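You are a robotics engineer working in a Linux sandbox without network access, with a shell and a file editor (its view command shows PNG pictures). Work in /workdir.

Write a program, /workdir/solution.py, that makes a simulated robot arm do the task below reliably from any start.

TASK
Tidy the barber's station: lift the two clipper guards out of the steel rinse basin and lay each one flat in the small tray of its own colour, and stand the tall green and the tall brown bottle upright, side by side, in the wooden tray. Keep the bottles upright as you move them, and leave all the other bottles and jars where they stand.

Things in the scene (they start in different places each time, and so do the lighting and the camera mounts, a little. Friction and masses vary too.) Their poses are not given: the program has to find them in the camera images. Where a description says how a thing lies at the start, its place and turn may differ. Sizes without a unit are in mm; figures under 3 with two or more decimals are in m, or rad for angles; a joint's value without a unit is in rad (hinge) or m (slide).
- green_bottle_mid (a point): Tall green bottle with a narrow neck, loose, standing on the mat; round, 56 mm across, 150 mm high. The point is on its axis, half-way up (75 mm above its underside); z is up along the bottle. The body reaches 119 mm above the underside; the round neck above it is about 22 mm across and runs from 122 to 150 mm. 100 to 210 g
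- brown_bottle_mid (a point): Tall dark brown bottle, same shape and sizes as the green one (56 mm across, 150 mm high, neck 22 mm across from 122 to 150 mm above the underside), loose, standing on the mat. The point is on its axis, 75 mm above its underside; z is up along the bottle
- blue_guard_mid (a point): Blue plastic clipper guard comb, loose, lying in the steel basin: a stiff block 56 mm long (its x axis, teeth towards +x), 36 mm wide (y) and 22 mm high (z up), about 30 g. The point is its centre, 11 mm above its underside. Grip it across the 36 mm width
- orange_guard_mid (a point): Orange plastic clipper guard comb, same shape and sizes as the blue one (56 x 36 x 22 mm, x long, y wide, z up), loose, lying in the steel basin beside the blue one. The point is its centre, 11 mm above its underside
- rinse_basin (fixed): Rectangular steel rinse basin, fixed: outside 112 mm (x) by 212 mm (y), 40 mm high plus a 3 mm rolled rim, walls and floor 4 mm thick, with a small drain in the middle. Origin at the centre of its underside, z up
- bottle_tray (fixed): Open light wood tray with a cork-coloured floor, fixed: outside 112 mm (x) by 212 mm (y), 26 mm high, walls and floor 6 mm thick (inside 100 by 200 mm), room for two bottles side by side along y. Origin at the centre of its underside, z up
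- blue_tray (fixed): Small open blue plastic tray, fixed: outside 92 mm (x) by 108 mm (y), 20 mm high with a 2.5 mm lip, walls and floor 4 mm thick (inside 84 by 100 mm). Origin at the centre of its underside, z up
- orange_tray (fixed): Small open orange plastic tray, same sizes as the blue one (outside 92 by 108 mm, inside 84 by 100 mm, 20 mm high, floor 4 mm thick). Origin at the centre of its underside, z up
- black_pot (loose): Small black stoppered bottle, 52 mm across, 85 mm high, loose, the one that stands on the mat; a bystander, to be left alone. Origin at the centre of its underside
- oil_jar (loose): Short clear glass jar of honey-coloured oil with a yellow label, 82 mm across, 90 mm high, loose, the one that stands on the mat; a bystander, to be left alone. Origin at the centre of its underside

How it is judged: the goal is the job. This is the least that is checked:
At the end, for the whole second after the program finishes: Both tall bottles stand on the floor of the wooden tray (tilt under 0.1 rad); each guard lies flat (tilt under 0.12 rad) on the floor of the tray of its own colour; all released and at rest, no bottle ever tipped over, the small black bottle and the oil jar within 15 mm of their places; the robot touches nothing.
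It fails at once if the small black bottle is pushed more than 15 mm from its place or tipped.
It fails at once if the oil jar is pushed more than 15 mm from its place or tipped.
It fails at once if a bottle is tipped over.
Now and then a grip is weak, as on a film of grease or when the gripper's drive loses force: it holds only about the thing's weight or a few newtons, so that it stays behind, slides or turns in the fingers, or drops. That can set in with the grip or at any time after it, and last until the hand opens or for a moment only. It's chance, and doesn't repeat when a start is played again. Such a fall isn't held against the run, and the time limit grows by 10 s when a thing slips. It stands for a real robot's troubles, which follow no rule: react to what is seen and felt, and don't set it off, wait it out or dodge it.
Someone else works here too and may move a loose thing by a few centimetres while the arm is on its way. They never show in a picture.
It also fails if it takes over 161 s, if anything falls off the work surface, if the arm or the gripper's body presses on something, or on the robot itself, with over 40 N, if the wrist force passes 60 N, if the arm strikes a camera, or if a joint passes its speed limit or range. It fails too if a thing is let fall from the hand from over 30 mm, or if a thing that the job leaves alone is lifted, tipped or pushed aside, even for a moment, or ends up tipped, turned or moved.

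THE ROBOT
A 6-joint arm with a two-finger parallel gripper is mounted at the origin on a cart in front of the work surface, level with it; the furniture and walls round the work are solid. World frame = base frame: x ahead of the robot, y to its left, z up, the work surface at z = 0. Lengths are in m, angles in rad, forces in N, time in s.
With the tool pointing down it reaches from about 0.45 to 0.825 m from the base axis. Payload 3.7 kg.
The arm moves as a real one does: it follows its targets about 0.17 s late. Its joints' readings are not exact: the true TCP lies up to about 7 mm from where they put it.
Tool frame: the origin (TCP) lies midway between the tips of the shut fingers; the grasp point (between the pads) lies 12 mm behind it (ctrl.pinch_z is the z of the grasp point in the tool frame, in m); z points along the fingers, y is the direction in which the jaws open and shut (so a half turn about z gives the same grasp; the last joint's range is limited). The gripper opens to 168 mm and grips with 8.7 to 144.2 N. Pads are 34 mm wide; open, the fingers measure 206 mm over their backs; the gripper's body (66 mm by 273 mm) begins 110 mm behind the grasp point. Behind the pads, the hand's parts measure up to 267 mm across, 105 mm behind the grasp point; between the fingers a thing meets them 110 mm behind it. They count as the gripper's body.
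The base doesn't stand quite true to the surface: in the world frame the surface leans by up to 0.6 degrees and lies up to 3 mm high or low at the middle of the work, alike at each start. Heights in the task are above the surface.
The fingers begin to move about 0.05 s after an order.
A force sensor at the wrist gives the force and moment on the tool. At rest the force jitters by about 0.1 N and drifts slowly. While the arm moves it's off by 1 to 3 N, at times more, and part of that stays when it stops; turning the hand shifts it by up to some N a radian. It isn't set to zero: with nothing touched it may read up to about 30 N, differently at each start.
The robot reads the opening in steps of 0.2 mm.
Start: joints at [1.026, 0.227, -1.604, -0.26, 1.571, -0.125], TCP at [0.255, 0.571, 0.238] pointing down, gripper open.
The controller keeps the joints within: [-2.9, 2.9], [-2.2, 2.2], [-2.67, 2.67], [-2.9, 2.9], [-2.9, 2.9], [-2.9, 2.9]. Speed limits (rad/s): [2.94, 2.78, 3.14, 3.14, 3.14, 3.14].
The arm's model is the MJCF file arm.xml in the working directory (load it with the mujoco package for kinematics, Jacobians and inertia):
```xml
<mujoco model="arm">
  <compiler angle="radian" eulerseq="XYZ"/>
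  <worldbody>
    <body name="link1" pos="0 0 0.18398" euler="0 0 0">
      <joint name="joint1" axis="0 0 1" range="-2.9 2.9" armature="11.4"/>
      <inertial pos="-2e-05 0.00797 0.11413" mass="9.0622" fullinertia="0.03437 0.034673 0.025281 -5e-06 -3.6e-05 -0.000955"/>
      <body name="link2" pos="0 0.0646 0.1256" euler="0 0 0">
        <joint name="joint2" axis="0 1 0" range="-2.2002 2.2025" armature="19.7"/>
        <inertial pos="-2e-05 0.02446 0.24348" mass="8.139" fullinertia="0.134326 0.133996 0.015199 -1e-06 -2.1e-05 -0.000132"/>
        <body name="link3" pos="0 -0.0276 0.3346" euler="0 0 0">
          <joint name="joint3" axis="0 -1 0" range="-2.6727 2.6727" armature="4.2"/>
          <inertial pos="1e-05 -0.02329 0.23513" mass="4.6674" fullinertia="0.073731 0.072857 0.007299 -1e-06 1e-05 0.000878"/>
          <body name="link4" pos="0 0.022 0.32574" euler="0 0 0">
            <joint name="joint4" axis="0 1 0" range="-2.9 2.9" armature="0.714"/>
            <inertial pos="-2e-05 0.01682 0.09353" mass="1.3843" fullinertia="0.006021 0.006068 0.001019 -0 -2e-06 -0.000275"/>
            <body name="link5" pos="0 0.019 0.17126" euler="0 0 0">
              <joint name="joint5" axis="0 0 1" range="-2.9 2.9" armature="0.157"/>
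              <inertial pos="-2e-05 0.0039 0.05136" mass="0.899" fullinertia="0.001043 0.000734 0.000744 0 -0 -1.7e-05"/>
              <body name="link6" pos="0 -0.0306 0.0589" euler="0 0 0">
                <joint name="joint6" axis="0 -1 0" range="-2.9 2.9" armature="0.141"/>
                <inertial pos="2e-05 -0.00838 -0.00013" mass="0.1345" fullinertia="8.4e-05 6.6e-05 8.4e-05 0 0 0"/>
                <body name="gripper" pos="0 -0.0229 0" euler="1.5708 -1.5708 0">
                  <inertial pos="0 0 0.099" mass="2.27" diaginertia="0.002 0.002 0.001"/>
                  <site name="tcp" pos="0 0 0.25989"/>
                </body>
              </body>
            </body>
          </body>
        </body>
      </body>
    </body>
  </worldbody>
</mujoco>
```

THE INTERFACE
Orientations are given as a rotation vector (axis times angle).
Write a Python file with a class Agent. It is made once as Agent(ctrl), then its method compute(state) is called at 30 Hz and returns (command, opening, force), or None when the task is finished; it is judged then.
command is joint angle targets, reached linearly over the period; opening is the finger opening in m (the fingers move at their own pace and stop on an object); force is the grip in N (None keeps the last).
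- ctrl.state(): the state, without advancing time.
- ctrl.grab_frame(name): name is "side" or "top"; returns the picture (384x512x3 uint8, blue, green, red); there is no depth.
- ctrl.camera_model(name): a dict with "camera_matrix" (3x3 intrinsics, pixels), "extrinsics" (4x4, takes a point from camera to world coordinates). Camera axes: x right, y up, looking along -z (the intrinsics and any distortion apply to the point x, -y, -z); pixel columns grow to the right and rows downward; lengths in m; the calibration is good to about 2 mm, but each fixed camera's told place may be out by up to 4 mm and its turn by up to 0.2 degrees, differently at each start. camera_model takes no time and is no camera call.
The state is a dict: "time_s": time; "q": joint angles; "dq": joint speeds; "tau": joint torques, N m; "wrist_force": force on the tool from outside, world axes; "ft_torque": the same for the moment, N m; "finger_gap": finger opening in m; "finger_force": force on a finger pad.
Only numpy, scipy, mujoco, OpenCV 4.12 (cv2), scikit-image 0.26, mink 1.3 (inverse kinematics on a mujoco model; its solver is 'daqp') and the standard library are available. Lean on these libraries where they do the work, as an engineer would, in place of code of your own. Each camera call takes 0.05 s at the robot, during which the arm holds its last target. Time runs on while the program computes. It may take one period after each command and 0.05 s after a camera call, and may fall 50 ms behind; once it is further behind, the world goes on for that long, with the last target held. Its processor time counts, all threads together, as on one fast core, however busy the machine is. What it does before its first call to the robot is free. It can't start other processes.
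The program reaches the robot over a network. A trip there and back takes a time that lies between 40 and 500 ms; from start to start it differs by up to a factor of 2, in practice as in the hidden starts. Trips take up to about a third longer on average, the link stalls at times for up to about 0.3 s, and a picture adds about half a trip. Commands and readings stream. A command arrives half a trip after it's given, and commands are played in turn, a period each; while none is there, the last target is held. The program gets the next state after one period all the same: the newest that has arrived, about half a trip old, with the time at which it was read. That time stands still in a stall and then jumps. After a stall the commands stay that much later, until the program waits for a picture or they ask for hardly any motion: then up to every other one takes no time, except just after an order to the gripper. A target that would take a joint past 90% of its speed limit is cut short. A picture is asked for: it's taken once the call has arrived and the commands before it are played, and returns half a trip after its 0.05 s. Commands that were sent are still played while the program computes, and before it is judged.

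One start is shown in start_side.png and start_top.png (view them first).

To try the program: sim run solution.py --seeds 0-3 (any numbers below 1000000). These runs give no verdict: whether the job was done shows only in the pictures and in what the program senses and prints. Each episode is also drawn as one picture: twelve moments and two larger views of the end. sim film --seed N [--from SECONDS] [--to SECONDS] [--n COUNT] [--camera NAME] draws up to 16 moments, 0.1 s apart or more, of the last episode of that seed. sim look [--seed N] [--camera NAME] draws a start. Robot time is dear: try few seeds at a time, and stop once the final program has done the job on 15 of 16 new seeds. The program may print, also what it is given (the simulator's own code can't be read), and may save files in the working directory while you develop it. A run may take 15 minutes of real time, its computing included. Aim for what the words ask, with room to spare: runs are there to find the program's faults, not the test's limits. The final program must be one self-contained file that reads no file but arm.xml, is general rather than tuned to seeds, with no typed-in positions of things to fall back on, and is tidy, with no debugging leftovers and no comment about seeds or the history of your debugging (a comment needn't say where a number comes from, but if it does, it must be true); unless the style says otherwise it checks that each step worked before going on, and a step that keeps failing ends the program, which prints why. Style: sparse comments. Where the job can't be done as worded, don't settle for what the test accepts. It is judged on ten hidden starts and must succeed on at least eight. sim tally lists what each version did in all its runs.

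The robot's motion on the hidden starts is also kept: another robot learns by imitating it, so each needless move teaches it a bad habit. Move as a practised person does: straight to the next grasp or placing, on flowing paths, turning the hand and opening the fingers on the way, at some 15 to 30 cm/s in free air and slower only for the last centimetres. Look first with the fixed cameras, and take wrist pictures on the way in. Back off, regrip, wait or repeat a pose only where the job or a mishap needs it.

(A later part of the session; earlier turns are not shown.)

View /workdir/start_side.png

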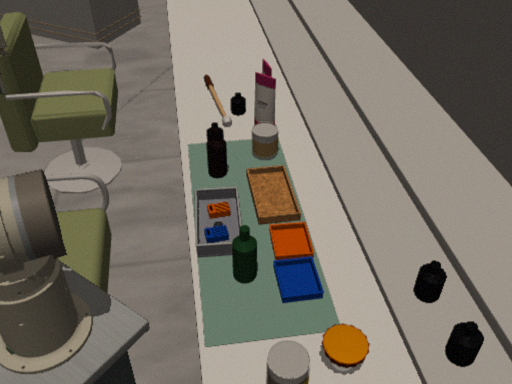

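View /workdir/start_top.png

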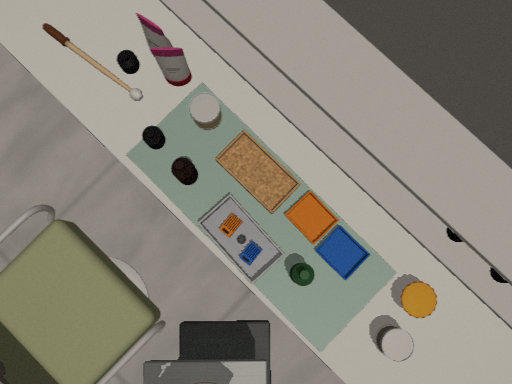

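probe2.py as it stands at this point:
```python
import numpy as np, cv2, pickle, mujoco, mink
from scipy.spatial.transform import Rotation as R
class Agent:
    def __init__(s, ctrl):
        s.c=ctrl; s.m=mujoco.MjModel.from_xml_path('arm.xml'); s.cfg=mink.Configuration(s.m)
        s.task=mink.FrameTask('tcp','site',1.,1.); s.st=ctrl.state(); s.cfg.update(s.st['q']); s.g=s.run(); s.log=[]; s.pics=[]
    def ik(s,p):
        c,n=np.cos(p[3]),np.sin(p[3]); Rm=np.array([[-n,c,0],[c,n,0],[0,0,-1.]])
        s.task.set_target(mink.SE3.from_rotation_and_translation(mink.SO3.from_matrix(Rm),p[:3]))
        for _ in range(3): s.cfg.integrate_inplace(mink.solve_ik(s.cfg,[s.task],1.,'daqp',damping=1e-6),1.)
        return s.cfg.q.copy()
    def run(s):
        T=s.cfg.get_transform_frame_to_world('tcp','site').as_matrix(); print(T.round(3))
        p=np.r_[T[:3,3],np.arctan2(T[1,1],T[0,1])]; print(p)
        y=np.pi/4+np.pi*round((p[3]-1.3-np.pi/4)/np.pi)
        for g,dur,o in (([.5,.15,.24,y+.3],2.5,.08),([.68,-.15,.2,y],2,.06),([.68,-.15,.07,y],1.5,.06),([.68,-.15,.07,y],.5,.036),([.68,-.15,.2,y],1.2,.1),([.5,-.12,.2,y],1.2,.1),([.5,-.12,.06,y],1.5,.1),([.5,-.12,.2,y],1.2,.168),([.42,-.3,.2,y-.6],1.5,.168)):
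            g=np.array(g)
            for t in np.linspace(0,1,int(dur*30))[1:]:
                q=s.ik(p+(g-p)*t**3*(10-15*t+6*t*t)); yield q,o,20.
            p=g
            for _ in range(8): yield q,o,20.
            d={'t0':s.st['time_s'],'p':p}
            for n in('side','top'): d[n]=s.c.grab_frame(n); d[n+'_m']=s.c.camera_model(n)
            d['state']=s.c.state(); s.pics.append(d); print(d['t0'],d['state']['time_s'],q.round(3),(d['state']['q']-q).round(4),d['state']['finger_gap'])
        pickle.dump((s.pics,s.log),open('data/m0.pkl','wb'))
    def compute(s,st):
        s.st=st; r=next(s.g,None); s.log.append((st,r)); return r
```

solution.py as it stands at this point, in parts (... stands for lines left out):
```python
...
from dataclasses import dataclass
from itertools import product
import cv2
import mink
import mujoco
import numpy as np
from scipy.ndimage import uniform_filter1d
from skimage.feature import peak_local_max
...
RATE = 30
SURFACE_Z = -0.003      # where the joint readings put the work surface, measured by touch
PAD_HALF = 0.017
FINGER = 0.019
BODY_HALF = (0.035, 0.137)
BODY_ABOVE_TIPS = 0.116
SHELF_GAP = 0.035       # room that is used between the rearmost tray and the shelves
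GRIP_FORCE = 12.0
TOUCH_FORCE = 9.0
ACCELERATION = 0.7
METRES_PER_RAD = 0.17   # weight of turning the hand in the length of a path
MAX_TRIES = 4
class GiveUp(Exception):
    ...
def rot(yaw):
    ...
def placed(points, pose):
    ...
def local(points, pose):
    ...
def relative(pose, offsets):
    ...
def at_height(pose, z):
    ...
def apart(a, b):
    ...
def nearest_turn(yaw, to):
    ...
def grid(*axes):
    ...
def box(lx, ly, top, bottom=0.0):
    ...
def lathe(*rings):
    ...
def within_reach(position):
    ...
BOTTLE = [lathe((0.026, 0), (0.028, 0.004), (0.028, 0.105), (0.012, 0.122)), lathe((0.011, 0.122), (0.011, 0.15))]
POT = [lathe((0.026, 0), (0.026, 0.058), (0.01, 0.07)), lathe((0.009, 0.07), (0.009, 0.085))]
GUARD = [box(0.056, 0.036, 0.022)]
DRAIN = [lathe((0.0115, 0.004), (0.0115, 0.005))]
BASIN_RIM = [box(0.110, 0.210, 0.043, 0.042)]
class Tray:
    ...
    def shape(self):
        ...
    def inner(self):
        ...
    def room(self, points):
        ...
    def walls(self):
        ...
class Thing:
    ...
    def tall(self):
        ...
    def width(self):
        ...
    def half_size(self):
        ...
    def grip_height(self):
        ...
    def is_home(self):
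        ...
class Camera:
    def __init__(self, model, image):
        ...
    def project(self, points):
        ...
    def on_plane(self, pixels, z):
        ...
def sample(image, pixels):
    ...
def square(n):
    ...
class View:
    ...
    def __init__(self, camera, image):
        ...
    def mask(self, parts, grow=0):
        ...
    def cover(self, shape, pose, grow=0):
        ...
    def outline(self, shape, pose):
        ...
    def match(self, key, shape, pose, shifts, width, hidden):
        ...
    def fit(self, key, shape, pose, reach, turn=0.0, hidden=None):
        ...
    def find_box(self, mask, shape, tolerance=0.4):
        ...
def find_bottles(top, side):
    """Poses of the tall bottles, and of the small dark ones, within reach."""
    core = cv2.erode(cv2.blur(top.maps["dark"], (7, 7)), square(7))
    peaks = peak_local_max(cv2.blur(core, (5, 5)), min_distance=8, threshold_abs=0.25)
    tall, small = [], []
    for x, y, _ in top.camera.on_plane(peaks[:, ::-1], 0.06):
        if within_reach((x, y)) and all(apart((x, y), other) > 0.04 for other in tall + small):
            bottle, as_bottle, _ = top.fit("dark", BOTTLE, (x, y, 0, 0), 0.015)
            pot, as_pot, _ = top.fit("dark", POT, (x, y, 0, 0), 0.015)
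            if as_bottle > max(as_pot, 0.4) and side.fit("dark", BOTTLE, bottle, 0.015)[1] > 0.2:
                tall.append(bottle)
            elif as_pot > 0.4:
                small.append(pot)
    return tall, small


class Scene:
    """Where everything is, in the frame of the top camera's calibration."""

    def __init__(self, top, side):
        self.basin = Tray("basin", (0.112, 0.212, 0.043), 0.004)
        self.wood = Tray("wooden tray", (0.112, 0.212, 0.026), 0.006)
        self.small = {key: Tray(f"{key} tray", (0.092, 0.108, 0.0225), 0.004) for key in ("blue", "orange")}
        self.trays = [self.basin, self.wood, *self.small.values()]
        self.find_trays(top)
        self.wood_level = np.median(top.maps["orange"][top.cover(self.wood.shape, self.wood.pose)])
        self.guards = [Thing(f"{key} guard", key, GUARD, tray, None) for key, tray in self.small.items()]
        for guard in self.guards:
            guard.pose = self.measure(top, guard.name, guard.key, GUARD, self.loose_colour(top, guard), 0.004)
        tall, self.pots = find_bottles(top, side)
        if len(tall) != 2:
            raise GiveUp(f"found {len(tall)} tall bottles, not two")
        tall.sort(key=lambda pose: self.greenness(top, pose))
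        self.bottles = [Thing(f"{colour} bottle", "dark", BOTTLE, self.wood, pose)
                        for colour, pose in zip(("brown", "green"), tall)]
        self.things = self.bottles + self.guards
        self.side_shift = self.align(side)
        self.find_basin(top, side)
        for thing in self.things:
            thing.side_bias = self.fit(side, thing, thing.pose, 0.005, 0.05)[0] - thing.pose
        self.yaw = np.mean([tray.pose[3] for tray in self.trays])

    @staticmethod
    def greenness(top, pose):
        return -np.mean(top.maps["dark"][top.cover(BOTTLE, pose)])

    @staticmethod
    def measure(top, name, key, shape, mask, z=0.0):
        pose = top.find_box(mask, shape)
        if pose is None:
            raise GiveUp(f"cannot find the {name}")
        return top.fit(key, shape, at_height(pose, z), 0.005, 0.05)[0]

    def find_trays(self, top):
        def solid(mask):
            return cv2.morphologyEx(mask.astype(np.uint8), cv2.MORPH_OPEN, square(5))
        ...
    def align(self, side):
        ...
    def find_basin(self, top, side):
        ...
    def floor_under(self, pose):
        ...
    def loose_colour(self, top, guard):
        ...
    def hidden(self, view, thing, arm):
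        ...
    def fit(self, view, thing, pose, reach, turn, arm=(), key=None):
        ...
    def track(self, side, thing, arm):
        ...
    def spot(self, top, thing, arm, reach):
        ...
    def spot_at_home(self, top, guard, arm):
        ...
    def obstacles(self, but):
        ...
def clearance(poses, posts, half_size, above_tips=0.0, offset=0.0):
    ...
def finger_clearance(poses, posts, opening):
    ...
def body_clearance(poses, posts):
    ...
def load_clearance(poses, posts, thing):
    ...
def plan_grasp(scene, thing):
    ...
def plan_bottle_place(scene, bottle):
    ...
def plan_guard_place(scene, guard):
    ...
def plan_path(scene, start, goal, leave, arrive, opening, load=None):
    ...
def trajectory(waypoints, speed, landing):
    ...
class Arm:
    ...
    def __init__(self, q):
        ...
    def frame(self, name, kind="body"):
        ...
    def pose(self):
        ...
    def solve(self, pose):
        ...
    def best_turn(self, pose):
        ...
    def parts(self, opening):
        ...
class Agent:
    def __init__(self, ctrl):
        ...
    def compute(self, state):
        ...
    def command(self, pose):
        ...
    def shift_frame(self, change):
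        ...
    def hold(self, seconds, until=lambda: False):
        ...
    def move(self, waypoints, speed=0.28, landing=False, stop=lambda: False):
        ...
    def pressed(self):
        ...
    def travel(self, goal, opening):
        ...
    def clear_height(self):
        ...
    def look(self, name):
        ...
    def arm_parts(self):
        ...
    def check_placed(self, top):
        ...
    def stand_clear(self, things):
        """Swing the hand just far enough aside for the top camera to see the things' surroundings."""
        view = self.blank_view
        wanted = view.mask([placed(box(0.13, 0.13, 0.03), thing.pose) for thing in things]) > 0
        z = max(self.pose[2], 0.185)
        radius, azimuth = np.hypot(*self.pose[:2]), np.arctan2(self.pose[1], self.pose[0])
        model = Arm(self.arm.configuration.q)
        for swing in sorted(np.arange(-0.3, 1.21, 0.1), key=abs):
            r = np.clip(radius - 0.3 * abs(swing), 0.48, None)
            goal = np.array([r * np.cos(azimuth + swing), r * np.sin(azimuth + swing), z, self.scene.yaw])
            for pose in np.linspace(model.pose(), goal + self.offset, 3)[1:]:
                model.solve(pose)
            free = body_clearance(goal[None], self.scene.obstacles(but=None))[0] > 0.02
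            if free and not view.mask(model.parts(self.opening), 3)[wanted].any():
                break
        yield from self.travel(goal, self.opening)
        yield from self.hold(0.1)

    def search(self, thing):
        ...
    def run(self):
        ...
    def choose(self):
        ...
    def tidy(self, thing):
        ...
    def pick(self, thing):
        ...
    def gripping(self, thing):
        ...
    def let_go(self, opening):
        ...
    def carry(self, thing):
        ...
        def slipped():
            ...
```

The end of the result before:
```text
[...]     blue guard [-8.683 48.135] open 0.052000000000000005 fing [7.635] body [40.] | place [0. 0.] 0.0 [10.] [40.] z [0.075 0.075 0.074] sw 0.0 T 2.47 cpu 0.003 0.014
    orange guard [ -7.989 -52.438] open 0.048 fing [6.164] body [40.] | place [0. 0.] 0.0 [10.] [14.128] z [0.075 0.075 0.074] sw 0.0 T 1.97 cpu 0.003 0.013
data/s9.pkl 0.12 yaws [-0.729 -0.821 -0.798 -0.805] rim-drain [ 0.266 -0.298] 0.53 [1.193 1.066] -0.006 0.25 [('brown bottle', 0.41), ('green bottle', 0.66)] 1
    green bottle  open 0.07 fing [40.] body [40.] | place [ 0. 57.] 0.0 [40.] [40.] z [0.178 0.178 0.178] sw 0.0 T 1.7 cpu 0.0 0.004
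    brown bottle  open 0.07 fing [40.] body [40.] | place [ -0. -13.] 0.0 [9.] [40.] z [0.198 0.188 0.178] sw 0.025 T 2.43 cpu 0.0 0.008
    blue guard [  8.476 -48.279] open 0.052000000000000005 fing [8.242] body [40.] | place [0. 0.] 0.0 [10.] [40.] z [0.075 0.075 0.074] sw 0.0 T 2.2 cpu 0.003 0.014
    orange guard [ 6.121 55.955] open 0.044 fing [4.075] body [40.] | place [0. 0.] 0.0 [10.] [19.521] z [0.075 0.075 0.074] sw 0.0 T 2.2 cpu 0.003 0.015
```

```bash
cd /workdir; python - <<'E'
s=open('solution.py').read()
s=s.replace('''        tall.sort(key=lambda pose: self.greenness(top, pose))
        self.bottles = [Thing(f"{colour} bottle", "dark", BOTTLE, self.wood, pose)
                        for colour, pose in zip(("brown", "green"), tall)]''','''        self.bottles = [Thing(f"{hand} bottle", "dark", BOTTLE, self.wood, pose)
                        for hand, pose in zip(("right", "left"), sorted(tall, key=lambda pose: pose[1]))]''')
s=s.replace('''    @staticmethod
    def greenness(top, pose):
        return -np.mean(top.maps["dark"][top.cover(BOTTLE, pose)])

''','')
s=s.replace('''            for pose in np.linspace(model.pose(), goal + self.offset, 3)[1:]:
                model.solve(pose)
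''','''            for _ in range(3):
                model.solve(goal + self.offset)
''')
open('solution.py','w').write(s)
E
cat > hooks.txt <<'E'

import pickle as _pk
_Base=Agent
_ofit=View.fit
_FITS=[]
def _fit(s,key,shape,pose,reach,turn=0.,hidden=None):
    r=_ofit(s,key,shape,pose,reach,turn,hidden); _FITS.append((key,r)); return r
View.fit=_fit
class Agent(_Base):
    def __init__(s,c):
        s.L=[];s.P=[];s.E=[];super().__init__(c)
    def look(s,n):
        g=s.ctrl.grab_frame(n)
        s.P.append(dict(name=n,image=g,model=s.ctrl.camera_model(n),t=s.state['time_s'],q=s.arm.configuration.q,opening=s.opening,offset=s.offset.copy(),things=[(t.name,t.state,t.pose.copy()) for t in s.scene.things] if s.scene else None))
        if n not in s.cameras: s.cameras[n]=Camera(s.ctrl.camera_model(n),g)
        s.dump(); return View(s.cameras[n],g)
    def dump(s): _pk.dump((s.P,s.L),open('runs/TAG.pkl','wb'))
    def shift_frame(s,c): print('shift(u,v,z) mm',(c[:3]@rot(-np.pi/4)*1e3).round(1)); super().shift_frame(c)
    def check_placed(s,top):
        b={t.name:t.pose.copy() for t in s.scene.things if t.state=='placed'};n=len(_FITS)
        super().check_placed(top)
        print(round(s.state['time_s'],1),'check',[(t.name,t.state,(local(t.pose[:3],b[t.name])[:2]*1e3).round(1).tolist()) for t in s.scene.things if t.name in b],[(k,round(float(r[1]),2),round(float(r[2]),2)) for k,r in _FITS[n:]])
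    def compute(s,st):
        r=super().compute(st); s.L.append((st,s.pose.copy(),s.opening,s.offset.copy()))
        if r is None or len(s.L)%30==0 and False: s.dump()
        return r
_otr=Scene.track
def _tr(s,side,t,arm):
    p=t.pose.copy();r=_otr(s,side,t,arm);f=_FITS[-1][1];d=f[0]-t.side_bias-p
    print('track',t.name,(d[:3]@rot(-np.pi/4)*1e3)[:2].round(1),round(d[3],2),'c',round(float(f[1]),2),'seen',round(float(f[2]),2));return r
Scene.track=_tr
E
cat > dev.sh <<'E'
#!/bin/bash
mkdir -p runs
for s in "$@"; do ( cat solution.py; sed "s/TAG/r$s/" hooks.txt; [ -n "$X" ] && cat $X ) > runs/d$s.py; done
printf '%s\n' "$@" | xargs -P3 -I{} sh -c 'sim run runs/d{}.py --seeds {} > runs/o{}.txt 2>&1'
for s in "$@"; do grep -v '^1 run' runs/o$s.txt | sed 's/peaks (.*limit): //; /printed:/d'; done
E
chmod +x dev.sh; ./dev.sh 0 6
```

```text
seed 0: ran (32.87 s, 0.38 s of it while the program computed)
  {'wrist_N': 6.46, 'joint_speed': 0.32}
    shift(u,v,z) mm [-2.1 -1.6 -3. ]
    track left bottle [0.  1.4] 0.0 c 0.71 seen 0.81
    shift(u,v,z) mm [-0.1 -1.   0. ]
    9.7 check [('left bottle', 'done', [0.3, 1.0])] [('dark', 0.84, 1.0)]
    track right bottle [0.3 0.8] 0.0 c 0.85 seen 0.71
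    15.7 check [('right bottle', 'placed', [0.0, 0.0])] [('dark', 0.32, 0.09)]
    track blue guard [-0.1 -1. ] -0.06 c 0.86 seen 0.47
    22.9 check [('right bottle', 'placed', [0.0, 0.0]), ('blue guard', 'done', [-0.9, 3.8])] [('dark', 0.0, 0.0), ('grooves', 0.85, 1.0)]
    track orange guard [-0.7 -0.1] 0.09 c 0.88 seen 0.95
    shift(u,v,z) mm [-0.1 -0.8  0. ]
    30.9 check [('right bottle', 'done', [-1.8, 1.6]), ('orange guard', 'done', [-1.0, 1.3])] [('dark', 0.87, 1.0), ('grooves', 0.83, 1.0)]
    Done at 30.9 s
seed 0 drawn, picture: /workdir/pics/film_19_0.png
seed 6: ran (35.23 s, 0.64 s of it while the program computed)
  {'wrist_N': 5.12, 'joint_speed': 0.32}
    shift(u,v,z) mm [ 0.1  3.1 -3. ]
    track left bottle [-2.   0.6] 0.0 c 0.76 seen 0.81
    shift(u,v,z) mm [ 0.1 -2.9  0. ]
    9.8 check [('left bottle', 'done', [0.8, 2.9])] [('dark', 0.83, 1.0)]
    track right bottle [0.4 2.7] 0.0 c 0.89 seen 0.74
    shift(u,v,z) mm [ 0.  -1.4  0. ]
    16.4 check [('right bottle', 'done', [-2.6, 2.8])] [('dark', 0.84, 0.91)]
    track blue guard [-1.  1.] 0.06 c 0.9 seen 0.74
    23.1 check [('blue guard', 'done', [-0.9, 2.9])] [('grooves', 0.77, 1.0)]
    track orange guard [-1.1 -5.4] -0.01 c 0.82 seen 0.39
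    The orange guard is not where it was
    25.2 check [] []
    track orange guard [-1.1 -5.4] -0.01 c 0.83 seen 0.38
    The orange guard is not where it was
    28.6 check [] []
    track orange guard [-1.4 -5.7] -0.05 c 0.84 seen 0.39
    The orange guard is not where it was
    31.9 check [] []
    track orange guard [-1.1 -5.4] -0.01 c 0.83 seen 0.38
    The orange guard is not where it was
    Stopped at 33.5 s: the orange guard is not in place after 4 tries
seed 6 drawn, picture: /workdir/pics/film_20_6.png
```

View /workdir/pics/film_19_0.png

```bash
cd /workdir; cat > show.py <<'E'
import sys,pickle
from solution import *
def replay(tag):
    P,L=pickle.load(open(f'runs/r{tag}.pkl','rb'))
    cams={p['name']:Camera(p['model'],p['image']) for p in P[:2]}
    sc=Scene(*[View(cams[p['name']],p['image']) for p in P[:2]])
    return P,L,cams,sc
if __name__=='__main__':
  out=[]
  for tag in sys.argv[1:]:
    tag,_,sel=tag.partition(':')
    P,L,cams,sc=replay(tag)
    for k,p in enumerate(P[2:]):
        if sel and str(k) not in sel.split(','): continue
        v=View(cams[p['name']],p['image']);parts=[x-p['offset'][:3] for x in Arm(p['q']).parts(p['opening'])]
        im=cv2.resize(np.clip(p['image']*1.3,0,255).astype('u1'),None,fx=2,fy=2,interpolation=cv2.INTER_CUBIC)
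        m=cv2.resize(v.mask(parts,0),None,fx=2,fy=2)>.5
        cv2.drawContours(im,cv2.findContours(m.astype('u1'),cv2.RETR_LIST,cv2.CHAIN_APPROX_NONE)[0],-1,(0,255,255),1)
        for t,(n,st,ps) in zip(sc.things,p['things']):
            for u in v.camera.project(v.outline(t.shape,ps)[0])[::2]: cv2.circle(im,tuple(np.round(u*2+.5).astype(int)),1,(255,0,255),-1)
        im=im[120:680,270:790].copy();cv2.putText(im,f"{tag} #{k} {p['t']:.1f}",(5,20),0,.7,(0,0,255),2);out.append(im)
  while len(out)%4: out.append(out[0]*0)
  cv2.imwrite('a.png',np.vstack([np.hstack(out[i:i+4]) for i in range(0,len(out),4)]))
E
python show.py 0 6:0,4,6,7
```

View /workdir/a.png

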